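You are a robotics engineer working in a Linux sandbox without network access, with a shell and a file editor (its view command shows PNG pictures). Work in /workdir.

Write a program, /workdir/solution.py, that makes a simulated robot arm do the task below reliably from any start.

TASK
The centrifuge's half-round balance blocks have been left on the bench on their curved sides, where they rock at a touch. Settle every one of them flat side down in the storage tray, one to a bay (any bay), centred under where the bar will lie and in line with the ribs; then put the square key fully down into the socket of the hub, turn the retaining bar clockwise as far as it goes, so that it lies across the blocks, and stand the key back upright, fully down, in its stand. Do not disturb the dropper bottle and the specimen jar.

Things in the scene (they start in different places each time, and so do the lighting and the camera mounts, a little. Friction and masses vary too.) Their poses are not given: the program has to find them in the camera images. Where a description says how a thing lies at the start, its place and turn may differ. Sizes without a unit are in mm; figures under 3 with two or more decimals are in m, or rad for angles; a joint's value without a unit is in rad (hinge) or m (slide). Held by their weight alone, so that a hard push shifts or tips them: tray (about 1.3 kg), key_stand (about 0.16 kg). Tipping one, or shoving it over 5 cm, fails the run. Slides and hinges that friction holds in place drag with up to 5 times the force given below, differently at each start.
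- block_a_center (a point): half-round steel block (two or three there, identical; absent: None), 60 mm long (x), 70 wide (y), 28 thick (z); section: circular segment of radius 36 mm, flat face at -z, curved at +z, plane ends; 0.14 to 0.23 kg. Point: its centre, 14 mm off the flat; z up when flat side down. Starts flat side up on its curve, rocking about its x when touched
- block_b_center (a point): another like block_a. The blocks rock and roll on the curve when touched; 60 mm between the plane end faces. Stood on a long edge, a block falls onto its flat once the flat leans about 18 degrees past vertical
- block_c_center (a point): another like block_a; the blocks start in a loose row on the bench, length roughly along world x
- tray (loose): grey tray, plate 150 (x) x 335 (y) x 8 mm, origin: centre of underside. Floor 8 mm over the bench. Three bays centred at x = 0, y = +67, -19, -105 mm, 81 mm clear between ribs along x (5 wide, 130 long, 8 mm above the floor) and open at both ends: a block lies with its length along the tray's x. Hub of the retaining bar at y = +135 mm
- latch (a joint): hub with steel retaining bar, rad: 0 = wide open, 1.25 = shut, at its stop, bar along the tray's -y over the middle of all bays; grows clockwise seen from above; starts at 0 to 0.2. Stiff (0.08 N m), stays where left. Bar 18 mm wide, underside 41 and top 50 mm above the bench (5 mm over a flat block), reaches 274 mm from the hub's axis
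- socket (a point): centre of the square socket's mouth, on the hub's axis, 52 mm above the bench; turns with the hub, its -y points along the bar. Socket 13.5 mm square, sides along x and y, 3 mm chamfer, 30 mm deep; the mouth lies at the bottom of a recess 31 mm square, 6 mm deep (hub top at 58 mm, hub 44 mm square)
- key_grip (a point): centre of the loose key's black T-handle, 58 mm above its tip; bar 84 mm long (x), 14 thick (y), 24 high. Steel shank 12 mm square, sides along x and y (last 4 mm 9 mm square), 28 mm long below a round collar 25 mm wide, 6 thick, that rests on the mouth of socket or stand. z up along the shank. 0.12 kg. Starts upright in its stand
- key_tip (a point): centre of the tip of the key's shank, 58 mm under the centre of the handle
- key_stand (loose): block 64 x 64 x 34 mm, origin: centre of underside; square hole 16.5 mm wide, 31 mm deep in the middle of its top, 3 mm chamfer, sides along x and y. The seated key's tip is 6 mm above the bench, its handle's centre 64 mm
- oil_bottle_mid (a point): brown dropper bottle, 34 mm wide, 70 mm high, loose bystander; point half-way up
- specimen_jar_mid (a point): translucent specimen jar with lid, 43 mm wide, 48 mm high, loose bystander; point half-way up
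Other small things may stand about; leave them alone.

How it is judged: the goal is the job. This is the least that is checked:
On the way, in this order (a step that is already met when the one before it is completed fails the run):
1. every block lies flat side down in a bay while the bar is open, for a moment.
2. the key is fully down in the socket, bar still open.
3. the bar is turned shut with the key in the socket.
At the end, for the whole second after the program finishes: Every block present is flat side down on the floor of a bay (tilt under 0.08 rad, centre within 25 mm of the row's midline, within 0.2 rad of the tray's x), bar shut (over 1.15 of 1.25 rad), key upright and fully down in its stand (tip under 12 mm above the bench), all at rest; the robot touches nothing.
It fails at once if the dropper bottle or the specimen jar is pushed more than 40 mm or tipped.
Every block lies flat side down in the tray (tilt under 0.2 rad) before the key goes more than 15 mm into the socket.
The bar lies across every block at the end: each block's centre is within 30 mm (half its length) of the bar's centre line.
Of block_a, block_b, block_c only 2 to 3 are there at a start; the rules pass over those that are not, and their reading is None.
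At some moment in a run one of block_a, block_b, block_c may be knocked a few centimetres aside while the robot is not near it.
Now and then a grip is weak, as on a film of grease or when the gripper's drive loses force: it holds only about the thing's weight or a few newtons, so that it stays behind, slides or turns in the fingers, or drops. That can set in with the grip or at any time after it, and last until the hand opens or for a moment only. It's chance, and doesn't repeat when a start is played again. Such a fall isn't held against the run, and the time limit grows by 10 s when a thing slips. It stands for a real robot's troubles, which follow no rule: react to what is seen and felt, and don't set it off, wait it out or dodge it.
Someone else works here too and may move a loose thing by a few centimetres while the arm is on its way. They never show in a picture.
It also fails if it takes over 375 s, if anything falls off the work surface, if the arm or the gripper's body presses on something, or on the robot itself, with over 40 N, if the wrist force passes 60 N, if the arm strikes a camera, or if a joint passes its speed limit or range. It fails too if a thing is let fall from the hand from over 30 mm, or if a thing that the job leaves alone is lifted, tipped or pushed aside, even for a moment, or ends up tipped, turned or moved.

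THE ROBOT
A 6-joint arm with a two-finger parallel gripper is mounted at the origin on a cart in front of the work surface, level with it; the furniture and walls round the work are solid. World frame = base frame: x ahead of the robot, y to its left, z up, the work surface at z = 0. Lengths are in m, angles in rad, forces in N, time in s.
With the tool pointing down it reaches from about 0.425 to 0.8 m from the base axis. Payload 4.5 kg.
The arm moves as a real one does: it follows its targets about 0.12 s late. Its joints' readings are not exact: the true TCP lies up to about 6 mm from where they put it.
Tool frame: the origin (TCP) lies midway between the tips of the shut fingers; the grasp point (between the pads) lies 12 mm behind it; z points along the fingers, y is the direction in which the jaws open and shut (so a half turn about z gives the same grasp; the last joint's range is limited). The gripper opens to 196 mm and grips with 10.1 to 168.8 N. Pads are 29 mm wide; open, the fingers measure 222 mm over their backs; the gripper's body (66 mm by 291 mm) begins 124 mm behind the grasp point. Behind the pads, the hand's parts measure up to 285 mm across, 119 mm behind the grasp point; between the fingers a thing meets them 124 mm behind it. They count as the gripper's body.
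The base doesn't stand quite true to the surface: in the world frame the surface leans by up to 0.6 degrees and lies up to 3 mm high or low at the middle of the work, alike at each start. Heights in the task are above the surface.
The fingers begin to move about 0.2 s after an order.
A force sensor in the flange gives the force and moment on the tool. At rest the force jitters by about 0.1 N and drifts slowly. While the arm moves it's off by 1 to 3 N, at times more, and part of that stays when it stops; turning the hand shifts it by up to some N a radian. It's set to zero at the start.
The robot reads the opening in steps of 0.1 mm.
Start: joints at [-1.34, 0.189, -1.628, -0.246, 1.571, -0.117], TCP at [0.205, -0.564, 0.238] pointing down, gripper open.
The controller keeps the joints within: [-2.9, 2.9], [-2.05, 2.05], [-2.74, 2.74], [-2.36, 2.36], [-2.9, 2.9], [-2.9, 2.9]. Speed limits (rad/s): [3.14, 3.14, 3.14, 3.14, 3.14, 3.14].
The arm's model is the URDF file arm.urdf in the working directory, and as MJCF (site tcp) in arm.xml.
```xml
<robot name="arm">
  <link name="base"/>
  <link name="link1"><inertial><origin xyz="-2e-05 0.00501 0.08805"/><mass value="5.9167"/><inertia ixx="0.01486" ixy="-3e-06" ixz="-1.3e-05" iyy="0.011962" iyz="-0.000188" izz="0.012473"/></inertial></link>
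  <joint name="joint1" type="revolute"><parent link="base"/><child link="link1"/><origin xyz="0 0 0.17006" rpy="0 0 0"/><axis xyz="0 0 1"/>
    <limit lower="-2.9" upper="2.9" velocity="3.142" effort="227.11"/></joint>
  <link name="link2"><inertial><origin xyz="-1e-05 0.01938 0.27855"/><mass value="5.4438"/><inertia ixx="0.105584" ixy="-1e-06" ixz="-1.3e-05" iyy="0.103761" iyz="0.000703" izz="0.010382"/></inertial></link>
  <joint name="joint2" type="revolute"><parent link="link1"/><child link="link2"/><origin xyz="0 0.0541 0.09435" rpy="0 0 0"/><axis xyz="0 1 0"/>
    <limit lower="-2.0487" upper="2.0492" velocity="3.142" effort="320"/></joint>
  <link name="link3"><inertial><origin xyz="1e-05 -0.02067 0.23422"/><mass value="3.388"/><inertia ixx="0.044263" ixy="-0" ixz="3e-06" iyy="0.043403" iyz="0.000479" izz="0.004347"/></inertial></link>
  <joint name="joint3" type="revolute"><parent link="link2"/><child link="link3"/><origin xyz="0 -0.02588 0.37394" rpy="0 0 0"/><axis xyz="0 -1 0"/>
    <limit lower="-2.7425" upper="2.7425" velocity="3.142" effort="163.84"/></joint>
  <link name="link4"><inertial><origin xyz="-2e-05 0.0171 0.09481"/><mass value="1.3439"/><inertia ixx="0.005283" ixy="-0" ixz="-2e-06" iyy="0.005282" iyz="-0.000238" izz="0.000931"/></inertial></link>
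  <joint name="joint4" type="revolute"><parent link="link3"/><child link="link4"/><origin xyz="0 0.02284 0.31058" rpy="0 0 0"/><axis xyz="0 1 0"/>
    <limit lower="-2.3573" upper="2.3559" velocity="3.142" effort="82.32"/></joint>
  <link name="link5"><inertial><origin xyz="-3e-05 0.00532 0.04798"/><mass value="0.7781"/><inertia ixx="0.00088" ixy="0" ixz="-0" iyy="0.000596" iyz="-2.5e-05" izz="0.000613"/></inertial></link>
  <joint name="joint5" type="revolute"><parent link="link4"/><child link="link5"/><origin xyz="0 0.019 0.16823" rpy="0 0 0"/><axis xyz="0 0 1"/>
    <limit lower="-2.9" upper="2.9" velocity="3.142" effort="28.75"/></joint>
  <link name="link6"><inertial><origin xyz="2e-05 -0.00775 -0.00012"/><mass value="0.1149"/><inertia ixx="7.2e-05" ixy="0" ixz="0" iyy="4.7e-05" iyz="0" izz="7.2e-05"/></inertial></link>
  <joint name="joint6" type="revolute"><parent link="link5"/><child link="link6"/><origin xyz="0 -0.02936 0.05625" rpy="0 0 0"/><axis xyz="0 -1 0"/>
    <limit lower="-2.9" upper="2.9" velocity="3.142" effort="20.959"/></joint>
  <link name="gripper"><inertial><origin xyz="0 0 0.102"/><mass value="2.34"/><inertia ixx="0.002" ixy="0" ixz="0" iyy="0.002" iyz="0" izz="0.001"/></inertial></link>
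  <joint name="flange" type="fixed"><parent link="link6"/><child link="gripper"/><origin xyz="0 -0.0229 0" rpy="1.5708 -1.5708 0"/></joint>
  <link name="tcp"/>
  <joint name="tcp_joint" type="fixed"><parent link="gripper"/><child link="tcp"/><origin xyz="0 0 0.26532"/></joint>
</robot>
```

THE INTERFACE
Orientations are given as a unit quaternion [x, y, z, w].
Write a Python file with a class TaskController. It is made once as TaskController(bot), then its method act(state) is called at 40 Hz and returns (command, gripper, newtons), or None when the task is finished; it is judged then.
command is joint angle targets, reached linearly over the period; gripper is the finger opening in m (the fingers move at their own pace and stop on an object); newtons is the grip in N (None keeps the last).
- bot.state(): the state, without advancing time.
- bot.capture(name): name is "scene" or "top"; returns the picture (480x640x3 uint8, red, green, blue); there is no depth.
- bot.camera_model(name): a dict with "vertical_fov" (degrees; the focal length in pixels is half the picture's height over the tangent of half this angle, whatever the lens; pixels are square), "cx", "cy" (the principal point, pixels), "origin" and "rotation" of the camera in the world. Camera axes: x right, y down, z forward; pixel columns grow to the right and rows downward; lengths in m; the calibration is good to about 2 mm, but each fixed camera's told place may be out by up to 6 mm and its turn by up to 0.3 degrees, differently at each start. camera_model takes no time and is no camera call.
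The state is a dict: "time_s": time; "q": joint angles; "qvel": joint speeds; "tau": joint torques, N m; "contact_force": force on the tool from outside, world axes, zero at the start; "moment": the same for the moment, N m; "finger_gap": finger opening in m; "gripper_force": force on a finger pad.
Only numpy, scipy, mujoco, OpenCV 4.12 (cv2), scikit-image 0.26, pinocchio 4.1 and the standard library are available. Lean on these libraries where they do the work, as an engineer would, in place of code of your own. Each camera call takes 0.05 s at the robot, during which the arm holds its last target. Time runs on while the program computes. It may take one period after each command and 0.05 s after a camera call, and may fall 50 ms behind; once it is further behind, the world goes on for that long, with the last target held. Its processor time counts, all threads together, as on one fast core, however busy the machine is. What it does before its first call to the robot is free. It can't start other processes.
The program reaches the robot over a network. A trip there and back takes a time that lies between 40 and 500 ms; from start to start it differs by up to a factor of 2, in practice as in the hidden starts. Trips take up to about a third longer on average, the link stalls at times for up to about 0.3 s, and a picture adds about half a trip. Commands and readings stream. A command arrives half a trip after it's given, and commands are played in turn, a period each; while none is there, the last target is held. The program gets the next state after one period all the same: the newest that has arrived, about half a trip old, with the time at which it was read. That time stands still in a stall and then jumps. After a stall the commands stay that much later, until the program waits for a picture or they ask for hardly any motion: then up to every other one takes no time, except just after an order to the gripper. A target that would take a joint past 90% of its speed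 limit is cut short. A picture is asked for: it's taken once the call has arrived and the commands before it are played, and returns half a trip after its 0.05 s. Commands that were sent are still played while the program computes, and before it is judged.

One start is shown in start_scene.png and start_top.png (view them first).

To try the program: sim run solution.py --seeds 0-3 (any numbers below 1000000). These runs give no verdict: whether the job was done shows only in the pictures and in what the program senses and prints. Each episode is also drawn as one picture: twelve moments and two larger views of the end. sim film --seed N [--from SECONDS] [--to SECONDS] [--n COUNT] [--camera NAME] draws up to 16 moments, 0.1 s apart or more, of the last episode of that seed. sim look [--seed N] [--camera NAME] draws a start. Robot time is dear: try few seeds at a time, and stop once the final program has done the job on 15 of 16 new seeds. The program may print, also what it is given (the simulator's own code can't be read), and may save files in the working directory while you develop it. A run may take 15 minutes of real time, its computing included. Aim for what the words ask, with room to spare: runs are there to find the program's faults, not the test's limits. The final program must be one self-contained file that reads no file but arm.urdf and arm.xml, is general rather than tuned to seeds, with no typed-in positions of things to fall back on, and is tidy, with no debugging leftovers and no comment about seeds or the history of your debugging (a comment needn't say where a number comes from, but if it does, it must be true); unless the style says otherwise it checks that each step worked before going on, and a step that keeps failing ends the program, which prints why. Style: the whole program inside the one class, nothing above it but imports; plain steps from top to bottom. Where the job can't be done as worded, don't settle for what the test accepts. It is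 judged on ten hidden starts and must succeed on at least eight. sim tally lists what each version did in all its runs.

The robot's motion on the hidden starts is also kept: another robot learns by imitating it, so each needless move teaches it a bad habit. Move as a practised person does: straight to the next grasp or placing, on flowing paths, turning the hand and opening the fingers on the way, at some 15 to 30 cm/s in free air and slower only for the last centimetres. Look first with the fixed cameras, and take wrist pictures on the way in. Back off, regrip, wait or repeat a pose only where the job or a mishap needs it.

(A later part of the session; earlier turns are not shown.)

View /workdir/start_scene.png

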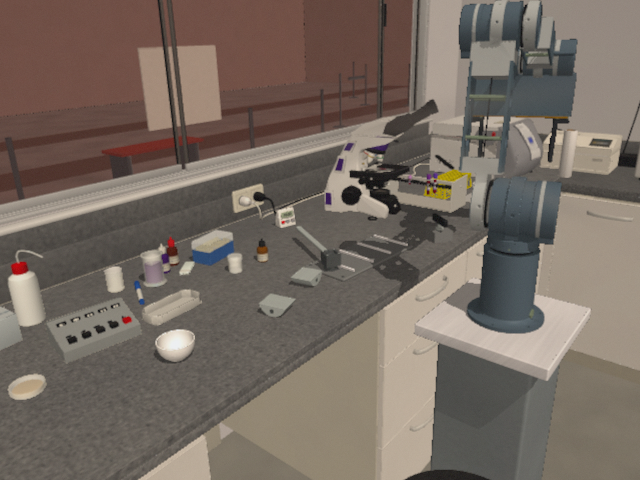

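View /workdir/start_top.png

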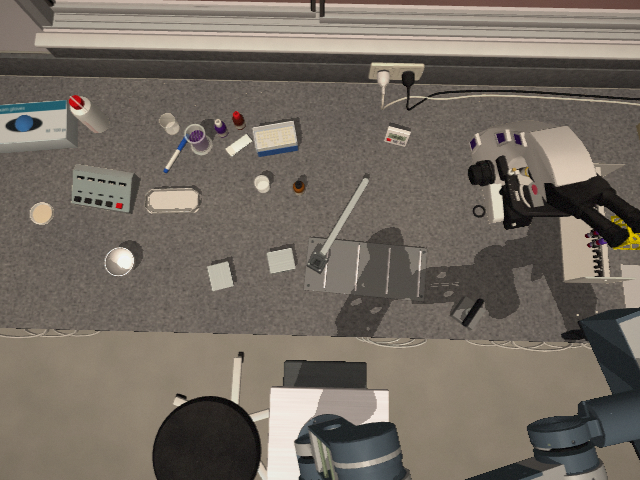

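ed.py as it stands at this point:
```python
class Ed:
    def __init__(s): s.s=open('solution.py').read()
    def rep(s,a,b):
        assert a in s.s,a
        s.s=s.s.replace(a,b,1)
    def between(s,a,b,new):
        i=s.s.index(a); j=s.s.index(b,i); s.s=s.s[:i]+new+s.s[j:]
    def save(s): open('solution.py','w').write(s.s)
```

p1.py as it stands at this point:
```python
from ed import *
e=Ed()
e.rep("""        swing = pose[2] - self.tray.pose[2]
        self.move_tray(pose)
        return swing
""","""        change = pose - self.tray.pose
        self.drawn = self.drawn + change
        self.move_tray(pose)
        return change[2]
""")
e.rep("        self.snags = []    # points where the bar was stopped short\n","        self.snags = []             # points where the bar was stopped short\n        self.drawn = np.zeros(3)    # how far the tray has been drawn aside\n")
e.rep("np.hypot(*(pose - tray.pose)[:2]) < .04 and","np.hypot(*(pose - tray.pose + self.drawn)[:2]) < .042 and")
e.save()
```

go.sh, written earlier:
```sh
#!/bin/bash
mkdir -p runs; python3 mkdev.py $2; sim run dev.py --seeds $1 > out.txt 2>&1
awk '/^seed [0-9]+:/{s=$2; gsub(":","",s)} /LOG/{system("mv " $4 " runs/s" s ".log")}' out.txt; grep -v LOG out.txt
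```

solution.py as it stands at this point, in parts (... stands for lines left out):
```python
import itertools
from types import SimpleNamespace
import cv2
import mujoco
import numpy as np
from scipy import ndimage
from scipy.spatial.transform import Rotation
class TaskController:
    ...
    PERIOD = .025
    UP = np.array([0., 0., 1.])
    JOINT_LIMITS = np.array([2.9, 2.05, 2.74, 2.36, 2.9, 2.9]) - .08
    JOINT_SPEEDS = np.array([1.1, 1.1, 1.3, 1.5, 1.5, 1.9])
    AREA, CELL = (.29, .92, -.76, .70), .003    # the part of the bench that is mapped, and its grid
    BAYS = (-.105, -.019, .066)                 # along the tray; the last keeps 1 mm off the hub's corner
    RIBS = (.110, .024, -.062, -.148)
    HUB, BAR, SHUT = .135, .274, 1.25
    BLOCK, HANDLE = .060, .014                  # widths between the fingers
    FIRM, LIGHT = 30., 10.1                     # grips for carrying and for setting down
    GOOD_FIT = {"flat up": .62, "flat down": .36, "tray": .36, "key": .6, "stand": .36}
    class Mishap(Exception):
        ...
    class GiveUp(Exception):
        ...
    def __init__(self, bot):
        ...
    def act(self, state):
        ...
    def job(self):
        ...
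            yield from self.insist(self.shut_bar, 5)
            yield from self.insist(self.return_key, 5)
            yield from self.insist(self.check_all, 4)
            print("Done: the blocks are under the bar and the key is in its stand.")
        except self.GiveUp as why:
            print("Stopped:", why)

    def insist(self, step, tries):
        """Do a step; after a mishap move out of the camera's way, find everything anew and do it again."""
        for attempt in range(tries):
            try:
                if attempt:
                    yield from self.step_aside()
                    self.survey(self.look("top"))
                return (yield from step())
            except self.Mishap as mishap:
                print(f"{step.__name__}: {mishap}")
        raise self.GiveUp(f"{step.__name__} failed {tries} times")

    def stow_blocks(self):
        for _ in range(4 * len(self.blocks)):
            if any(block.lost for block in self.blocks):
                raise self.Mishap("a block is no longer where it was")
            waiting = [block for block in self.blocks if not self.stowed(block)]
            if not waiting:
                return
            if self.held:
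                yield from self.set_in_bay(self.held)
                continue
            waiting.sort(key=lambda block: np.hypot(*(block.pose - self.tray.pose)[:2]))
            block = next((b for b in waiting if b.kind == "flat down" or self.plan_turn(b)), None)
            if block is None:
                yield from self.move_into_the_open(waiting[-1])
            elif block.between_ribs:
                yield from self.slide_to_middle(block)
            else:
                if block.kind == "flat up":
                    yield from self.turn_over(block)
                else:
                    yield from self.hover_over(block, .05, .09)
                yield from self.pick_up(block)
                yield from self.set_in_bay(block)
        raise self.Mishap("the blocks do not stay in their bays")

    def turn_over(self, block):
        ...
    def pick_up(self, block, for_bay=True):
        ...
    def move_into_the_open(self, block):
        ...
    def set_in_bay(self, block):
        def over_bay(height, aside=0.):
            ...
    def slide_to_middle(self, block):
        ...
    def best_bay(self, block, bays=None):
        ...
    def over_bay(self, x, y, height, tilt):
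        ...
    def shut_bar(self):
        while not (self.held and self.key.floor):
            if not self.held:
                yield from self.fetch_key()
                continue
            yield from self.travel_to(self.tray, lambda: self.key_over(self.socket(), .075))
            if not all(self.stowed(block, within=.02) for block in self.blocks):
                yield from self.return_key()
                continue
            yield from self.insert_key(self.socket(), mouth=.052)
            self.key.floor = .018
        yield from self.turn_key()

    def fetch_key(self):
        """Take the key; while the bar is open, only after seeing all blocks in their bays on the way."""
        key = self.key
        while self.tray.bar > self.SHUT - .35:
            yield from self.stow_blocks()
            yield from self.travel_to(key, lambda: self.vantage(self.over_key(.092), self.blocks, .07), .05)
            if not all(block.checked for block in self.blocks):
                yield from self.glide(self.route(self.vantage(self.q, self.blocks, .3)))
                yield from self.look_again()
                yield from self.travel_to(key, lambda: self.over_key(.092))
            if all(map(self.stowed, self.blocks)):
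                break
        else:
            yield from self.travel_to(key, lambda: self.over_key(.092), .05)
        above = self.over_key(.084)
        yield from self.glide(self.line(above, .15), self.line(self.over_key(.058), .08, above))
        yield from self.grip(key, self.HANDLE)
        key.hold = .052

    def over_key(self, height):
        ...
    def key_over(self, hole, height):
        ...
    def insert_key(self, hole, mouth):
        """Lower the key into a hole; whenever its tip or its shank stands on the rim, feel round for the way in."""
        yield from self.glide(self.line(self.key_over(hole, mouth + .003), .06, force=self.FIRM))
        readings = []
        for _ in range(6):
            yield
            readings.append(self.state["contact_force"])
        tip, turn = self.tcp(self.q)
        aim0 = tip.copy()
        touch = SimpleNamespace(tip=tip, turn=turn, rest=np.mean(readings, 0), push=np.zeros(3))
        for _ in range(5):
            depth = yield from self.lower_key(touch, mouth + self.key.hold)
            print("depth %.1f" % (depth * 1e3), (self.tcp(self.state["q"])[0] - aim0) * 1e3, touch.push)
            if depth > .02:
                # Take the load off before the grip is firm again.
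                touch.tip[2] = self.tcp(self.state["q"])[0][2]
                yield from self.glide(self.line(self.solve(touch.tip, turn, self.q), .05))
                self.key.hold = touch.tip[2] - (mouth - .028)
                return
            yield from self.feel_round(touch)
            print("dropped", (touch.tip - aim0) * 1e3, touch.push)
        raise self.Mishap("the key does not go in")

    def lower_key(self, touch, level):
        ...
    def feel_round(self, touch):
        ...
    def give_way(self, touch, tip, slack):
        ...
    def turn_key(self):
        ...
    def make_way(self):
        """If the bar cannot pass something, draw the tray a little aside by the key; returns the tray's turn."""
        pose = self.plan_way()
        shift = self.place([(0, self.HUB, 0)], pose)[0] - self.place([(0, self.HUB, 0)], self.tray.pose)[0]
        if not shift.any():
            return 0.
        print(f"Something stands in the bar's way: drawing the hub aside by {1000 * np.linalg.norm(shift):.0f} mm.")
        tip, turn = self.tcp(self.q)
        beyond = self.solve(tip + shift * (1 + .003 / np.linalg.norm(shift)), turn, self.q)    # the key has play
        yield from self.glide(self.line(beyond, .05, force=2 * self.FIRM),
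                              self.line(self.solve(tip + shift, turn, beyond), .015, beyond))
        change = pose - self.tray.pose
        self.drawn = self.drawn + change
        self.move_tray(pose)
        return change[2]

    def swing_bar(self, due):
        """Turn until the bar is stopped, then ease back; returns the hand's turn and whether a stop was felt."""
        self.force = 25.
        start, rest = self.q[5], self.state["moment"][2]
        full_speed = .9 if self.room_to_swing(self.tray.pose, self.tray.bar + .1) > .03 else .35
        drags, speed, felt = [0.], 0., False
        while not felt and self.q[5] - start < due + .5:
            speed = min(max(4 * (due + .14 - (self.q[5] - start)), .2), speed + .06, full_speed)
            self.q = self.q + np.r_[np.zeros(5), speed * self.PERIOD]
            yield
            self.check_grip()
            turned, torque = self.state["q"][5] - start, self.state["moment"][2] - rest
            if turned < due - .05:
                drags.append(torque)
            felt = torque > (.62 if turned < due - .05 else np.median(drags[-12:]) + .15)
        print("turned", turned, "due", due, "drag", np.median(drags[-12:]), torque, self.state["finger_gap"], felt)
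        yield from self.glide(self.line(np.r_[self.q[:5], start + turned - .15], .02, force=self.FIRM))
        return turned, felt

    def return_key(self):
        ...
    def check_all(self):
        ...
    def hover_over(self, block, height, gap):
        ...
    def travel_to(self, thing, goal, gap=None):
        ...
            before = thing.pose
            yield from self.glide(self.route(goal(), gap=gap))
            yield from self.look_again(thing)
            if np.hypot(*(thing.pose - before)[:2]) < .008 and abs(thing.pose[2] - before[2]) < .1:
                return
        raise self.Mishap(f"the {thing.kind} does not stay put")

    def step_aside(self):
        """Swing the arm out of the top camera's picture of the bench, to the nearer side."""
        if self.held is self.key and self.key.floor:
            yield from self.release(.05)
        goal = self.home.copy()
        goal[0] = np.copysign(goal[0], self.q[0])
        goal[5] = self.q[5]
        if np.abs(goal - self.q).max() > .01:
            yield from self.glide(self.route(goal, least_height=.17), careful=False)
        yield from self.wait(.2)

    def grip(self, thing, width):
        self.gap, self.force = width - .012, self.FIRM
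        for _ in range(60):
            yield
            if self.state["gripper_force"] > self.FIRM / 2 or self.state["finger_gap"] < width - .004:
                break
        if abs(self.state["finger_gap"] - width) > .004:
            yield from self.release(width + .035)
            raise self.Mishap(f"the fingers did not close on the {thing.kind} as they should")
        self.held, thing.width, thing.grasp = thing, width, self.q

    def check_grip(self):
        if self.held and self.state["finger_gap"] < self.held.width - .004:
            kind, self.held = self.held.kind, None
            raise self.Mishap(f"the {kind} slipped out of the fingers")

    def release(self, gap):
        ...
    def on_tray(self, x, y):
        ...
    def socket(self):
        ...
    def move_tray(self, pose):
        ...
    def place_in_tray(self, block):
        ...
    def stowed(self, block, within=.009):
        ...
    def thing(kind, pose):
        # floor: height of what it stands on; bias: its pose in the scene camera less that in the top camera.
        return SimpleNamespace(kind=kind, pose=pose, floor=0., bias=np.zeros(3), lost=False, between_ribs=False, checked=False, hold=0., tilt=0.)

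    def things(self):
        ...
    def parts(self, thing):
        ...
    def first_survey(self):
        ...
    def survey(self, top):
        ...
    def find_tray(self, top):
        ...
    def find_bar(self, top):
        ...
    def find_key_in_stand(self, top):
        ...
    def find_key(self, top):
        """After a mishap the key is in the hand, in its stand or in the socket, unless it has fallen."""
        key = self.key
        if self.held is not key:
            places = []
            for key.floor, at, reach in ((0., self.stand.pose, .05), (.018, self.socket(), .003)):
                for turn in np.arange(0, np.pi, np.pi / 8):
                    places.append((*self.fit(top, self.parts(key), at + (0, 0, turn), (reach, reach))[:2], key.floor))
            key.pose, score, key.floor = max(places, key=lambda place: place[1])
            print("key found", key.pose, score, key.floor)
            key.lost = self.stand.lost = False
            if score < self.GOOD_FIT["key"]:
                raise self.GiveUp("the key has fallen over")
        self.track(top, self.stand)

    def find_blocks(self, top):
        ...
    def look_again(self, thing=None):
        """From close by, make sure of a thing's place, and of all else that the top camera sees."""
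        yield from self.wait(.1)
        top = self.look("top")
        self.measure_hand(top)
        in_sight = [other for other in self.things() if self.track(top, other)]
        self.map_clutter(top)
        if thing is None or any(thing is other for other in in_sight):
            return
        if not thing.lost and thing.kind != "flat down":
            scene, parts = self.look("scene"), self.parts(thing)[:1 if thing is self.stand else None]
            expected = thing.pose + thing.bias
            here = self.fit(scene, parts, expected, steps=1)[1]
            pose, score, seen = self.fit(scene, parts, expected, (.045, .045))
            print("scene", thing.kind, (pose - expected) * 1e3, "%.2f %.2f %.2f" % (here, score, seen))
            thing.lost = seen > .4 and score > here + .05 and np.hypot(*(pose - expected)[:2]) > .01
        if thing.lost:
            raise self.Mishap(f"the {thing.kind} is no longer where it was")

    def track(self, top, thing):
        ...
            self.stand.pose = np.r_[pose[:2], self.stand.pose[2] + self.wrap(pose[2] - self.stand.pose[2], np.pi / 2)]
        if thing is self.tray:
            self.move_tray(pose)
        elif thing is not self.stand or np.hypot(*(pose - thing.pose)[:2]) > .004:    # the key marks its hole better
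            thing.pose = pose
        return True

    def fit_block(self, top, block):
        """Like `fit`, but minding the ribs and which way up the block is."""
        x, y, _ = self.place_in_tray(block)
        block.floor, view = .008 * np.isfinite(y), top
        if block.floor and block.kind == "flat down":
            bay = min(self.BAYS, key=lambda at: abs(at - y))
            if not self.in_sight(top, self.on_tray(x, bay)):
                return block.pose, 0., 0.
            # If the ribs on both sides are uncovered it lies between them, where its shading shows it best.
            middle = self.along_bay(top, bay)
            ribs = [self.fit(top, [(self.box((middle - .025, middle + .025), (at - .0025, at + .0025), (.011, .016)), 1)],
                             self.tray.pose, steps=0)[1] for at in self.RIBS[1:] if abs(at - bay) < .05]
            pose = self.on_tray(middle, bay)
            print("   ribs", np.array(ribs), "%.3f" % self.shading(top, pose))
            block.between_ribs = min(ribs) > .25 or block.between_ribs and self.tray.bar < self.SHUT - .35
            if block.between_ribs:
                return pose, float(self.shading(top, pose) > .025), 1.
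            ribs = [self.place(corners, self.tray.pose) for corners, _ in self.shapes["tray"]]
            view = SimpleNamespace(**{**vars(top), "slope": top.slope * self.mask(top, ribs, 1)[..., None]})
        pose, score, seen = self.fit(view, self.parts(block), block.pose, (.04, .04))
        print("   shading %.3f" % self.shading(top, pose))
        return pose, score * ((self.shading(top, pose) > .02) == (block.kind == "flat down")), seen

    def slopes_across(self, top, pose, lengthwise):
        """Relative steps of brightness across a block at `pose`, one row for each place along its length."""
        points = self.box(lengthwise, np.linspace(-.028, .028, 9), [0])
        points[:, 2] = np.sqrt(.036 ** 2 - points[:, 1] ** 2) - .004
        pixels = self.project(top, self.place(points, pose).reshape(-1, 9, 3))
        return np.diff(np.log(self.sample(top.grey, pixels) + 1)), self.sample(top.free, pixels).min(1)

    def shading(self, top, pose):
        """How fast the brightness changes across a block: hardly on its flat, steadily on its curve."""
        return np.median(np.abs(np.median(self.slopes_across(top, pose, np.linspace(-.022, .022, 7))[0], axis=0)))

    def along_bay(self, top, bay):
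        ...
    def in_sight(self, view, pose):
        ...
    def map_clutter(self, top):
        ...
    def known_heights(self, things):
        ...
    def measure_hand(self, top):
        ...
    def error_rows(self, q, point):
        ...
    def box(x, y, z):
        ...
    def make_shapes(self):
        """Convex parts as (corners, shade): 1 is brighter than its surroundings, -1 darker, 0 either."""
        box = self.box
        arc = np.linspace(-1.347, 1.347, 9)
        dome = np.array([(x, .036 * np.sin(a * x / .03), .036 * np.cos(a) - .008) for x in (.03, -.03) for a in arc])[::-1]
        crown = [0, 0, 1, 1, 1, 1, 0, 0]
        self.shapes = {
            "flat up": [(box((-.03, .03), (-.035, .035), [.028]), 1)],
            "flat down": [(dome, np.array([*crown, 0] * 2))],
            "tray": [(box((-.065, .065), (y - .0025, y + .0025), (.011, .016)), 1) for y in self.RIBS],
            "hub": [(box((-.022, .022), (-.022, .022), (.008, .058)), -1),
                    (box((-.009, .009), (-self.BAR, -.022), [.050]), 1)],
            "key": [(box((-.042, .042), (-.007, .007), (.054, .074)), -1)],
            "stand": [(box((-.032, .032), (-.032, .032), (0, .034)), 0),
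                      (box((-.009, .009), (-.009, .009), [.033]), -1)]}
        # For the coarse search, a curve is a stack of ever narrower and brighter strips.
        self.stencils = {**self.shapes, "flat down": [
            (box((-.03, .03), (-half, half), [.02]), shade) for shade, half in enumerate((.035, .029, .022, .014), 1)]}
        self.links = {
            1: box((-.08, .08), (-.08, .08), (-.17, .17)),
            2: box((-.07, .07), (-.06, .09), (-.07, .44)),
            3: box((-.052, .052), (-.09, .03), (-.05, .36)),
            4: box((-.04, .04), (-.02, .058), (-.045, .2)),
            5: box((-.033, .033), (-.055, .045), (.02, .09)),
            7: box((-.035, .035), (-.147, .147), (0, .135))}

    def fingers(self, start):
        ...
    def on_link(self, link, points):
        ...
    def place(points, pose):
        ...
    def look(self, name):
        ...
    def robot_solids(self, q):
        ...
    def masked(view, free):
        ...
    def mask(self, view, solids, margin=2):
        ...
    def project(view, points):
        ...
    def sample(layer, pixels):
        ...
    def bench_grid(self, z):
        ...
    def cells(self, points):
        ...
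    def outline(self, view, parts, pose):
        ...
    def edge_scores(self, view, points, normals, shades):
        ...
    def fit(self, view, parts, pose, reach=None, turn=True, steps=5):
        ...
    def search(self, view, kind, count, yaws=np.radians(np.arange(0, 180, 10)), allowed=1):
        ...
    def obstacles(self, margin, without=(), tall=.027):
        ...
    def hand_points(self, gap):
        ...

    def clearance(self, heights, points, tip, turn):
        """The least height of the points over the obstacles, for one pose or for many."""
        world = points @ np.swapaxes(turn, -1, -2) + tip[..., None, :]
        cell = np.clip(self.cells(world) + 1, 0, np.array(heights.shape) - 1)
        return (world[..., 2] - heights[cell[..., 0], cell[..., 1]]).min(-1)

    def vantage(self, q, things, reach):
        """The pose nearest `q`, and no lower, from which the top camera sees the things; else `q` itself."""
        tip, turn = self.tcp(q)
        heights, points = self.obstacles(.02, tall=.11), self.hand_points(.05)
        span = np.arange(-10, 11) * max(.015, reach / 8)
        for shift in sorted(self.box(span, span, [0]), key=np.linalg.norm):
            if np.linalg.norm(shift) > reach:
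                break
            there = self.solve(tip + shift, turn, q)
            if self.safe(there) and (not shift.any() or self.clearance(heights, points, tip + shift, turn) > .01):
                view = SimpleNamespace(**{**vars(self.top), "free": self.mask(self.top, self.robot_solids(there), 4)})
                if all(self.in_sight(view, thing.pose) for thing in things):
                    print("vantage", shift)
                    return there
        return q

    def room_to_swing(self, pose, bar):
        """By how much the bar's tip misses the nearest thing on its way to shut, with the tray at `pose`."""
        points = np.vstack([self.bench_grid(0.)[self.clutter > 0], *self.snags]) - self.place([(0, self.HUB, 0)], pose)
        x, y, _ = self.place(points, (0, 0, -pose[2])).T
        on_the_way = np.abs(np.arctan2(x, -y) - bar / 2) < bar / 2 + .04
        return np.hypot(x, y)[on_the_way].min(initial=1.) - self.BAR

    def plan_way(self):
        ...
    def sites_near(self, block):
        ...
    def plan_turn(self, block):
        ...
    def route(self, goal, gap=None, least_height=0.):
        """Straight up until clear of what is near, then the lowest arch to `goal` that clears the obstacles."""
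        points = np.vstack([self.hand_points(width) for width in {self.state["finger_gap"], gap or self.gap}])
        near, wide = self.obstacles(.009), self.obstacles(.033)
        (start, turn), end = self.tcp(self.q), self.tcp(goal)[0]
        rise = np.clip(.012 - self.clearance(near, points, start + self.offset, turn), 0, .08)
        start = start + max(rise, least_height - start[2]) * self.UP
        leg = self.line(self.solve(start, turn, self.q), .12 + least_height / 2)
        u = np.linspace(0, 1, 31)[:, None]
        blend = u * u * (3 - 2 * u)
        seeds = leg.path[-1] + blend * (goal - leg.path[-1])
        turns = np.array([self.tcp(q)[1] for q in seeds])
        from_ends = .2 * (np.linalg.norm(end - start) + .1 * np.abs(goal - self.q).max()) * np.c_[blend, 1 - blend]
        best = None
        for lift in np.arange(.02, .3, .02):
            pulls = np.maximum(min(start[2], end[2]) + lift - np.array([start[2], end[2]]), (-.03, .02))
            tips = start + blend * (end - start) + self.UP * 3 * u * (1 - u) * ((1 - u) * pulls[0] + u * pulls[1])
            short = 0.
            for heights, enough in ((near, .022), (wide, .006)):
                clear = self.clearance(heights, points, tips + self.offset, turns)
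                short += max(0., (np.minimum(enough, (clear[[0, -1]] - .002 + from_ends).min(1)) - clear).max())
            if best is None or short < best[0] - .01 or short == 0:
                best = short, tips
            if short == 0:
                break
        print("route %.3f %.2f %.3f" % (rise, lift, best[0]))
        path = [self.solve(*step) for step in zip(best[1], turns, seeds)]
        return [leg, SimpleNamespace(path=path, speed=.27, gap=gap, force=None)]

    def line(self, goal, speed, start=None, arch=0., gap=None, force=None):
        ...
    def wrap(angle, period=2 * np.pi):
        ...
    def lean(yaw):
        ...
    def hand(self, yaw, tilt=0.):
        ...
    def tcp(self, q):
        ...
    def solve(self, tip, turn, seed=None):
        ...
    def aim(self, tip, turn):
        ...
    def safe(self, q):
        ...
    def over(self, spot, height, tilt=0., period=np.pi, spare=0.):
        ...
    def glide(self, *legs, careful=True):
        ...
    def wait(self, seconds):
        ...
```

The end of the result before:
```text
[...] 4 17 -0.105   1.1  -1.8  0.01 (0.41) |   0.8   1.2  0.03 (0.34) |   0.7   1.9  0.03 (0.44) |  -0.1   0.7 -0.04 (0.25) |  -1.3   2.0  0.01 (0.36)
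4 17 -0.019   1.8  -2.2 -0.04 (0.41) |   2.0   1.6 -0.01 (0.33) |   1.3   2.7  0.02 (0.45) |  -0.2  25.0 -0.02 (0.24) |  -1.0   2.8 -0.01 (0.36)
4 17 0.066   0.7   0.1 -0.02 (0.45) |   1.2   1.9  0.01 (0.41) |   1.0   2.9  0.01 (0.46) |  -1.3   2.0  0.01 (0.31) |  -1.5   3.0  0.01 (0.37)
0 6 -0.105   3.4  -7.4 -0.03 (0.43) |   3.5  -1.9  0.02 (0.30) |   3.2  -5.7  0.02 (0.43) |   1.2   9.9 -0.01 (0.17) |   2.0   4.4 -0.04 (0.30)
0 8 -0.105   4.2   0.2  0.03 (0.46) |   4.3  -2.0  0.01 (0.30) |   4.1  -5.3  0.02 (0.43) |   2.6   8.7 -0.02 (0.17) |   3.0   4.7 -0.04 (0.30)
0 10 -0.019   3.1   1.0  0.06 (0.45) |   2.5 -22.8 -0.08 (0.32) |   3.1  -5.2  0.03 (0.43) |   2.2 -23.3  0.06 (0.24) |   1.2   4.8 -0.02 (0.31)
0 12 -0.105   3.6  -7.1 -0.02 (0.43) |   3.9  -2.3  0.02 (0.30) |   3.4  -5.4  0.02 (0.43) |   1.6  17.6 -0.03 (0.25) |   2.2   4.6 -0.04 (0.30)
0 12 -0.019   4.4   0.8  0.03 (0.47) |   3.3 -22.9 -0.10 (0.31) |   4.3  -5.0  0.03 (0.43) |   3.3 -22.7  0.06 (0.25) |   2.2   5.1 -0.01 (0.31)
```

```bash
cd /workdir && cat > p1.py <<'E'
from ed import *
e=Ed()
e.between("    def insist(self, step, tries):","    def stow_blocks(self):",'''    def insist(self, step, tries):
        """Do a step; after a mishap see how things stand, and go on from there."""
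        for attempt in range(tries):
            try:
                if attempt:
                    yield from self.take_stock()
                return (yield from step())
            except self.Mishap as mishap:
                print(f"{step.__name__}: {mishap}")
        raise self.GiveUp(f"{step.__name__} failed {tries} times")

    def take_stock(self):
        """Look for a lost thing from close by, once; else move out of the picture and find everything anew."""
        lost = [thing for thing in self.things() if thing.lost]
        if len(lost) == 1 and not lost[0].sought:
            lost[0].sought = True
            yield from self.look_from_aside(lost)
            if not lost[0].lost:
                return
        yield from self.step_aside()
        self.survey(self.look("top"))

''')
e.rep('''            tip, turn = self.tcp(self.q)
            clear = self.solve(np.r_[tip[:2], max(tip[2], .13)], turn, self.q)
            yield from self.glide(self.route(self.vantage(clear, [*self.blocks, self.key], .3)))
            yield from self.look_again()
''','''            yield from self.look_from_aside([*self.blocks, self.key])
''')
e.rep('''                yield from self.glide(self.route(self.vantage(self.q, self.blocks, .3)))
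                yield from self.look_again()
''','''                yield from self.look_from_aside(self.blocks)
''')
e.rep('''    def step_aside(self):''','''    def look_from_aside(self, things):
        """Move the hand just out of the top camera's sight of the things, and look."""
        tip, turn = self.tcp(self.q)
        height = max(tip[2], .13 + (self.held.hold if self.held else 0))
        yield from self.glide(self.route(self.vantage(np.r_[tip[:2], height], turn, self.q, things, .3)))
        yield from self.look_again()

    def step_aside(self):''')
e.rep('''            yield from self.travel_to(key, lambda: self.vantage(self.over_key(.092), self.blocks, .07), .05)
''','''            yield from self.travel_to(key, near_key, .05)
''')
e.rep('''        key = self.key
        while self.tray.bar''','''        def near_key():
            over = self.over_key(.092)
            return self.vantage(*self.tcp(over), over, self.blocks, .07)

        key = self.key
        while self.tray.bar''')
e.between("    def vantage(self","    def room_to_swing",'''    def vantage(self, tip, turn, seed, things, reach):
        """Joints for the pose nearest `tip` that lets the top camera see the things; `seed` if there is none."""
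        heights, points = self.obstacles(.02, tall=.11), self.hand_points(.05)
        span = np.arange(-10, 11) * max(.015, reach / 8)
        for shift in sorted(self.box(span, span, [0]), key=np.linalg.norm):
            if np.linalg.norm(shift) > reach:
                break
            there = self.solve(tip + shift, turn, seed)
            if self.safe(there) and (not shift.any() or self.clearance(heights, points, tip + shift, turn) > .01):
                view = SimpleNamespace(**{**vars(self.top), "free": self.mask(self.top, self.robot_solids(there), 4)})
                if all(self.in_sight(view, thing.pose) for thing in things):
                    print("vantage", shift)
                    return there
        return seed

''')
# check_all must always let go of the key's neighbourhood
e.rep('''            raise self.Mishap(f"the fingers did not close on the {thing.kind} as they should")
        self.held, thing.width, thing.grasp = thing, width, self.q
''','''            thing.lost = True
            raise self.Mishap(f"the fingers did not close on the {thing.kind} as they should")
        self.held, thing.width, thing.grasp, thing.tried = thing, width, self.q, False
''')
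e.rep('''            kind, self.held = self.held.kind, None
            raise self.Mishap(f"the {kind} slipped out of the fingers")
''','''            thing, self.held = self.held, None
            thing.lost = True
            raise self.Mishap(f"the {thing.kind} slipped out of the fingers")
''')
e.rep('''            yield from self.travel_to(self.tray, lambda: self.key_over(self.socket(), .075))
            if not all(self.stowed(block, within=.02) for block in self.blocks):
                yield from self.return_key()
                continue
            yield from self.insert_key(self.socket(), mouth=.052)
            self.key.floor = .018
''','''            if self.key.tried:    # it may sit askew in the fingers: the stand sets it straight
                yield from self.return_key()
                continue
            yield from self.travel_to(self.tray, lambda: self.key_over(self.socket(), .075))
            self.key.tried = True
            if all(self.stowed(block, within=.02) for block in self.blocks):
                yield from self.insert_key(self.socket(), mouth=.052)
                self.key.floor = .018
''')
e.rep('''        return SimpleNamespace(kind=kind, pose=pose, floor=0., bias=np.zeros(3), lost=False, between_ribs=False, checked=False, hold=0., tilt=0.)
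''','''        return SimpleNamespace(kind=kind, pose=pose, floor=0., bias=np.zeros(3), hold=0., tilt=0.,
                               lost=False, sought=False, between_ribs=False, checked=False)
''')
e.rep('''            thing.lost = seen > .4 and score > here + .05 and np.hypot(*(pose - expected)[:2]) > .01
''','''            if seen > .4 and score > here + .05 and np.hypot(*(pose - expected)[:2]) > .01:
                thing.pose, thing.lost = pose - thing.bias, True
''')
e.between("    def fit_block(self","    def slopes_across",'''    def fit_block(self, top, block):
        """Like `fit`, but minding the ribs and which way up the block is."""
        x, y, _ = self.place_in_tray(block)
        block.floor = .008 * np.isfinite(y)
        if not (block.floor and block.kind == "flat down"):
            pose, score, seen = self.fit(top, self.parts(block), block.pose, (.04, .04))
            return pose, score * ((self.shading(top, pose) > .02) == (block.kind == "flat down")), seen
        bay = min(self.BAYS, key=lambda at: abs(at - y))
        if not self.in_sight(top, self.on_tray(x, bay)):
            return block.pose, 0., 0.

        # If it covers neither rib it lies between them, where its shading shows it best.
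        middle = self.along_bay(top, bay)
        covered = [at for at in self.RIBS[1:] if abs(at - bay) < .05 and self.rib_score(top, middle, at) < .25]
        if covered and not (block.between_ribs and self.tray.bar < self.SHUT - .35):
            pose, score, seen = self.fit(top, self.shapes["on the tray"], block.pose, (.04, .04))
            aside = self.place_in_tray(self.thing(block.kind, pose))[1] - bay
            print("   ribs", covered, aside)
            if not all(-.006 < aside * np.sign(at - bay) < -.0015 for at in covered):    # else its neighbour does
                block.between_ribs = False
                return pose, score * (self.shading(top, pose) > .02), seen
        block.between_ribs, pose = True, self.on_tray(middle, bay)
        return pose, float(self.shading(top, pose) > .025), 1.

    def rib_score(self, top, x, y):
        rib = self.box((x - .025, x + .025), (y - .0025, y + .0025), (.011, .016))
        return self.fit(top, [(rib, 1)], self.tray.pose, steps=0)[1]

''')
e.rep('''            "tray": [(box''','''            "on the tray": [(dome + .008 * self.UP, np.array([*crown, -1] * 2))],
            "tray": [(box''')
e.rep("self.bench_grid(0.)[self.clutter > 0], *self.snags])","self.bench_grid(0.)[self.clutter + self.first_clutter > 0], *self.snags])")
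e.rep('''        full_speed = .9 if self.room_to_swing(self.tray.pose, self.tray.bar + .1) > .03 else .35
''','''        tight = [bar for bar in np.arange(0, due + .2, .1) if self.room_to_swing(self.tray.pose, bar) < .03]
        slow_until = due + .34 - min(tight, default=np.inf)
''')
e.rep('''        while not felt and self.q[5] - start < due + .5:
            speed = min(max(4 * (due + .14 - (self.q[5] - start)), .2), speed + .06, full_speed)
''','''        while not felt and self.q[5] - start < due + .5 and self.state["finger_gap"] < self.HANDLE + .002:
            sent = self.q[5] - start
            speed = min(max(4 * (due + .14 - sent), .2), speed + .06, .35 if sent < slow_until else .9)
''')
e.between("        start = start + max(rise, least_height","        u = np.linspace(0, 1, 31)",'''        rise = max(rise, least_height - start[2])
        while rise > .005 and not self.safe(self.solve(start + rise * self.UP, turn, self.q)):
            rise /= 2
        start = start + rise * self.UP
        leg = self.line(self.solve(start, turn, self.q), .12 + least_height / 2)
''')
e.between("        best = None\n        for lift","    def line(",'''        arches = []
        for lift in np.arange(.02, .3, .02):
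            pulls = np.maximum(min(start[2], end[2]) + lift - np.array([start[2], end[2]]), (-.03, .02))
            tips = start + blend * (end - start) + self.UP * 3 * u * (1 - u) * ((1 - u) * pulls[0] + u * pulls[1])
            short = 0.
            for heights, enough in ((near, .022), (wide, .006)):
                clear = self.clearance(heights, points, tips + self.offset, turns)
                short += max(0., (np.minimum(enough, (clear[[0, -1]] - .002 + from_ends).min(1)) - clear).max())
            arches.append((short + lift / 10 * (short > 0), tips))
            if short == 0:
                break
        for short, tips in sorted(arches, key=lambda arch: arch[0]):
            path = [self.solve(*step) for step in zip(tips, turns, seeds)]
            if all(q is not None for q in path):
                print("route %.3f %.2f %.3f" % (rise, tips[:, 2].max(), short))
                return [leg, SimpleNamespace(path=path, speed=.27, gap=gap, force=None)]
        return [leg, SimpleNamespace(path=list(seeds), speed=.15, gap=gap, force=None)]

''')
e.save()
E
python3 p1.py; ./go.sh 6,0,13 | grep -vE "route|shading|plan|track (flat|key|stand)"
```

```text
seed 6: ran (85.98 s, 1.55 s of it while the program computed)
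  peaks (forces smoothed over 0.04 s; joint_speed as a share of its limit): {'wrist_N': 26.17, 'joint_speed': 0.6}; upsets: ['block_a knocked at 36.2 s']
  printed:
    5.4 p3    hand False [-2.25  3.5 ] [-2.25  3.5 ] 0.76 0.29
    5.4 p3    track tray [ 0.25 -0.25  0.  ] 0.55 1.00
    5.4 p4 scene flat up [-0.5     0.      5.6343] 0.68 0.68 0.76
    11.4 p5    hand False [-2.5 -2. ] [-2.5 -2. ] 0.53 0.65
    16.5 p6    hand True [7.629  2.8674] [10.  4.] 0.73 0.41
    16.5 p6    track tray [-0.75    0.75   -1.0341] 0.57 0.75
    20.9 p7    hand True [2.9223 2.1489] [1.75 1.5 ] 0.71 0.72
    20.9 p7    track tray [ 0.5    -1.      6.2048] 0.57 0.81
    20.9 p8 scene flat up [-0.25    0.      5.6556] 0.37 0.37 0.63
    26.8 p9    hand False [2.5558 0.0731] [ 0.5 -0.5] 0.75 0.58
    26.8 p9    track tray [-0.75    1.     -7.2389] 0.58 0.62
    29.7 p9 stow_blocks: the flat up slipped out of the fingers
    29.7 p9 vantage [ 0.    -0.075  0.   ]
    30.4 p10    hand False [3.9136 2.8742] [0.75 2.25] 0.61 0.40
    30.4 p10    track tray [ 0.25    0.25   -1.0341] 0.52 0.43
    31.7 p11    hand False [2.4003 0.5685] [ 0.25 -0.  ] 0.75 0.58
    31.7 p11    track tray [-0.25   -0.25    1.0341] 0.59 0.56
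    34.7 p11 stow_blocks: the flat up slipped out of the fingers
    38.4 p12 key found [ 0.4618 -0.1035  0.3784] 0.7589789593120777 0.0
    42.9 p13    hand False [2.0438 0.337 ] [ 0.75 -0.5 ] 0.74 0.61
    48.3 p14    hand False [1.2766 3.2479] [-0.    3.75] 0.69 0.65
    52.4 p15    hand True [6.1875 3.8881] [0.75 0.75] 0.74 0.38
    52.4 p15    track tray [ 0.      0.     -1.0374] 0.56 0.70
    54.6 p15 vantage [-0.015  0.     0.   ]
    56.4 p16    hand True [4.7961 0.132 ] [-0.25  0.25] 0.66 0.68
    56.4 p16    track tray [0. 0. 0.] 0.56 0.99
    56.4 p17 scene key [ 0.25   -0.75   41.0997] 0.77 0.77 0.76
    60.4 p18    hand True [4.0425 4.1833] [0.75 0.25] 0.74 0.67
    60.4 p18    track tray [-1.    -0.75   8.273] 0.62 0.38
    62.5 p18 depth -0.6 [ 0.5368 -0.0471 -2.4301] [-0.9633 -0.0169  4.491 ]
    64.5 p18 dropped [-1.0461  0.7456 -3.1743] [ 0.8819 -0.3355  0.9986]
    65.6 p18 depth 3.3 [-0.3853  0.692  -6.2951] [-1.3514 -0.0618  4.9357]
    67.3 p18 dropped [-1.8758  1.8955 -7.2155] [ 0.3065 -1.364   0.6376]
    69.6 p18 depth 27.1 [ -1.5024   1.7802 -30.0557] [-3.6123  1.0183  6.8686]
    70.0 p18 Something stands in the bar's way: drawing the hub aside by 32 mm.
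    75.0 p18 turned 1.2033991293541453 due 0.9657142857142859 drag 0.18505401267636745 0.35459056399318345 0.013936 True
    77.1 p19    hand True [4.0778 1.5183] [-1.    1.25] 0.67 0.63
    77.1 p19    track tray [1.355  2.8883 7.6658] 0.51 0.68
    77.1 p20 scene stand [-14.8283  27.2123 -11.0485] 0.42 0.44 0.82
    82.1 p20 depth 29.9 [  0.7048  -0.2618 -32.9287] [-2.1467  1.4685  7.3882]
    82.9 p20 vantage [0.   0.15 0.  ]
    84.1 p21    hand True [2.4745 1.2391] [-0.25  0.25] 0.66 0.56
    84.1 p21    track tray [-0.5    -0.25    3.0663] 0.52 0.92
    84.1 p21 final 6.938893903907228e-18 [array([   3., -105.,    0.]), array([  4., -19.,   0.])]
    84.1 p21 Done: the blocks are under the bar and the key is in its stand.
seed 0: ran (74.28 s, 0.78 s of it while the program computed)
  peaks (forces smoothed over 0.04 s; joint_speed as a share of its limit): {'wrist_N': 21.07, 'joint_speed': 0.6}; upsets: ['block_a knocked at 54.5 s']
  printed:
    5.2 p3    hand False [4.5  3.25] [4.5  3.25] 0.75 0.57
    5.2 p3    track tray [0. 0. 0.] 0.64 0.94
    10.4 p4    hand False [ 1.2453 -2.5334] [-3. -5.] 0.65 0.69
    14.9 p5    hand True [9.0138 3.076 ] [6.   5.25] 0.77 0.36
    14.9 p5    track tray [0.     0.25   1.0199] 0.63 0.79
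    20.1 p6    hand False [4.2397 5.6133] [3.25 5.  ] 0.71 0.25
    20.1 p6    track tray [ 0.     -0.25   -1.0199] 0.64 1.00
    20.1 p7 scene flat up [0.     0.25   5.5747] 0.68 0.68 1.00
    25.7 p8    hand False [ 6.3363 -1.9846] [5.5 0.5] 0.57 0.74
    30.9 p9    hand True [8.3668 4.4496] [1.25 1.25] 0.77 0.33
    30.9 p9    track tray [ 0.1937  0.1713 -4.0796] 0.63 0.75
    33.1 p9 vantage [0. 0. 0.]
    35.0 p10    hand True [ 7.8551 -0.2325] [-1. -2.] 0.69 0.60
    35.0 p10    track tray [-0.25   -0.25    4.0796] 0.64 1.00
    35.0 p11 scene key [  1.5     -3.25   -41.0997] 0.74 0.74 0.89
    39.2 p12    hand True [7.2586 3.6175] [ 1.   -0.75] 0.76 0.65
    39.2 p13 scene tray [-1.9454  1.8197  2.598 ] 0.35 0.35 0.81
    41.9 p13 depth 2.7 [ 0.4129 -0.015  -5.7055] [-1.3214 -0.0867  4.0842]
    44.7 p13 dropped [-0.1816 -2.0551 -6.7692] [1.0657 0.0582 0.8092]
    46.9 p13 depth 26.5 [  0.3508  -1.9296 -29.5329] [-0.1867  2.1589  7.5874]
    47.2 p13 Something stands in the bar's way: drawing the hub aside by 22 mm.
    52.2 p13 turned 1.3166772890807348 due 1.008571428571429 drag 0.33820150665724585 0.5364720718767931 0.013936 True
    54.9 p14    hand True [ 7.4931 -0.0206] [-1.   -0.75] 0.71 0.60
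    54.9 p14    track tray [-1.      1.     -9.1974] 0.61 1.00
    54.9 p15 scene stand [-18.3132  35.6944  49.7184] 0.31 0.30 1.00
    59.5 p15 depth 29.7 [  0.5323  -0.4776 -32.735 ] [-1.3361  1.1193  7.2321]
    60.2 p15 vantage [-0.1125  0.      0.    ]
    61.3 p16    hand True [ 7.1303 -1.0276] [-0.5 -0.5] 0.70 0.56
    61.3 p16    track tray [0. 0. 0.] 0.61 1.00
    61.3 p16 final 6.938893903907228e-18 [array([-63., -19.,   0.]), array([   2., -105.,    0.])]
    66.4 p16 vantage [0.   0.15 0.  ]
    67.7 p17    hand True [8.1818 3.6005] [ 2.   -0.25] 0.74 0.25
    67.7 p17    track tray [-12.3958   1.578   -6.1316] 0.55 0.63
    67.7 p17 final 6.938893903907228e-18 [array([ 13., -19.,   0.]), array([   3., -105.,    0.])]
    71.2 p17 vantage [0.   0.15 0.  ]
    72.6 p18    hand True [8.1098 3.7582] [2. 0.] 0.74 0.25
    72.6 p18    track tray [0.25   0.     1.5329] 0.53 0.68
    72.6 p18 final 6.938893903907228e-18 [array([  1., -19.,   0.]), array([   2., -105.,    0.])]
    72.6 p18 Done: the blocks are under the bar and the key is in its stand.
seed 13: ran (87.38 s, 1.38 s of it while the program computed)
  peaks (forces smoothed over 0.04 s; joint_speed as a share of its limit): {'wrist_N': 19.66, 'joint_speed': 0.6}; upsets: ['tray was moved 32 mm at 3.1 s', 'block_a knocked at 50.0 s']
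  printed:
    4.5 p3    hand False [3.5  7.25] [3.5  7.25] 0.76 0.26
    4.5 p3    track tray [-17.0458 -26.9194   0.9403] 0.63 1.00
    4.5 p4 scene flat up [ 0.75    0.75   11.2032] 0.70 0.70 1.00
    9.6 p5    hand False [4.   6.75] [4.   6.75] 0.59 0.65
    9.6 p5 stow_blocks: the block did not fall onto its flat
    9.6 p5 vantage [-0.0375  0.075   0.    ]
    11.0 p6    hand False [4.2359 5.6298] [0.25 0.75] 0.68 0.68
    11.0 p6    track tray [0. 0. 0.] 0.62 1.00
    14.6 p7 key found [ 0.3863 -0.1737  0.4195] 0.7522727973969513 0.0
    19.1 p8    hand False [3.668  8.0264] [-1.    3.25] 0.72 0.59
    19.1 p8    track tray [0. 0. 0.] 0.62 1.00
    24.3 p9    hand False [6.8591 5.7679] [2.5 1. ] 0.63 0.65
    28.5 p10    hand True [7.8602 3.4896] [ 1.75 -1.5 ] 0.73 0.48
    28.5 p10    track tray [-0.25    0.25   -0.9403] 0.62 0.80
    33.4 p11    hand False [6.3309 4.17  ] [ 1.5  -0.25] 0.74 0.55
    33.4 p11    track tray [ 0.25   -0.25    0.9403] 0.63 0.99
    38.6 p12    hand False [-1.9183  5.1409] [-5.5   0.25] 0.52 0.67
    43.3 p13    hand True [8.0711 4.5248] [0.75 0.25] 0.73 0.45
    43.3 p13    track tray [-0.25    0.25    0.9403] 0.62 0.73
    48.6 p14    hand False [4.0314 5.5343] [ 3.25 -0.5 ] 0.77 0.27
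    48.6 p14    track tray [ 0.25   -0.25   -0.9403] 0.63 1.00
    48.6 p15 scene flat up [ 0.      1.25   22.3296] 0.72 0.72 0.83
    53.9 p16    hand False [3.1429 6.4004] [2.5  0.75] 0.65 0.71
    58.6 p17    hand True [9.0178 4.7441] [ 2.25 -0.25] 0.73 0.40
    58.6 p17    track tray [ 0.25 -0.25  0.  ] 0.59 0.64
    60.5 p17 vantage [0. 0. 0.]
    62.3 p18    hand True [6.568 2.481] [0.   0.25] 0.73 0.62
    62.3 p18    track tray [-0.25    0.25    0.9403] 0.63 1.00
    62.3 p19 scene key [   1.75     -1.75   -170.2704] 0.81 0.81 0.76
    66.0 p20    hand True [6.0424 3.7206] [-0.5  -1.75] 0.77 0.72
    66.0 p21 scene tray [-5.5153  2.197   5.6498] 0.38 0.38 0.89
    68.9 p21 depth 3.4 [ 0.5942 -0.1267 -6.401 ] [-0.7873 -0.0763  4.9228]
    70.7 p21 dropped [-0.7863  1.5831 -6.8108] [ 0.4091 -0.4264  0.461 ]
    72.8 p21 depth 27.0 [ -0.1762   1.4877 -30.    ] [-3.4407  0.8056  7.4935]
    77.0 p21 turned 1.5254106372191245 due 1.2350000000000003 drag 0.2719734669440631 0.4430350095786747 0.013936 True
    79.2 p22    hand True [6.575  2.6331] [-0.   0.5] 0.73 0.61
    79.2 p22    track tray [ -1.9471   3.275  -16.8619] 0.54 1.00
    79.2 p23 scene stand [ 0.3032  2.0967 71.8155] 0.37 0.37 0.60
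    83.8 p23 depth 29.3 [  0.453   -0.3773 -32.2913] [-1.6391  0.9719  6.5206]
    84.5 p23 vantage [-0.075  -0.1125  0.    ]
    85.7 p24    hand True [6.7229 1.7274] [-0.5   0.75] 0.77 0.45
    85.7 p24    track tray [0.   0.25 0.  ] 0.54 1.00
    85.7 p24 final 6.938893903907228e-18 [array([  4., -19.,   0.]), array([ 2., 66.,  0.]), array([   4., -105.,    0.])]
    85.7 p24 Done: the blocks are under the bar and the key is in its stand.
seed 0 drawn, picture: /workdir/pics/film_57_0.png
seed 6 drawn, picture: /workdir/pics/film_57_6.png
seed 13 drawn, picture: /workdir/pics/film_57_13.png
3 run
```

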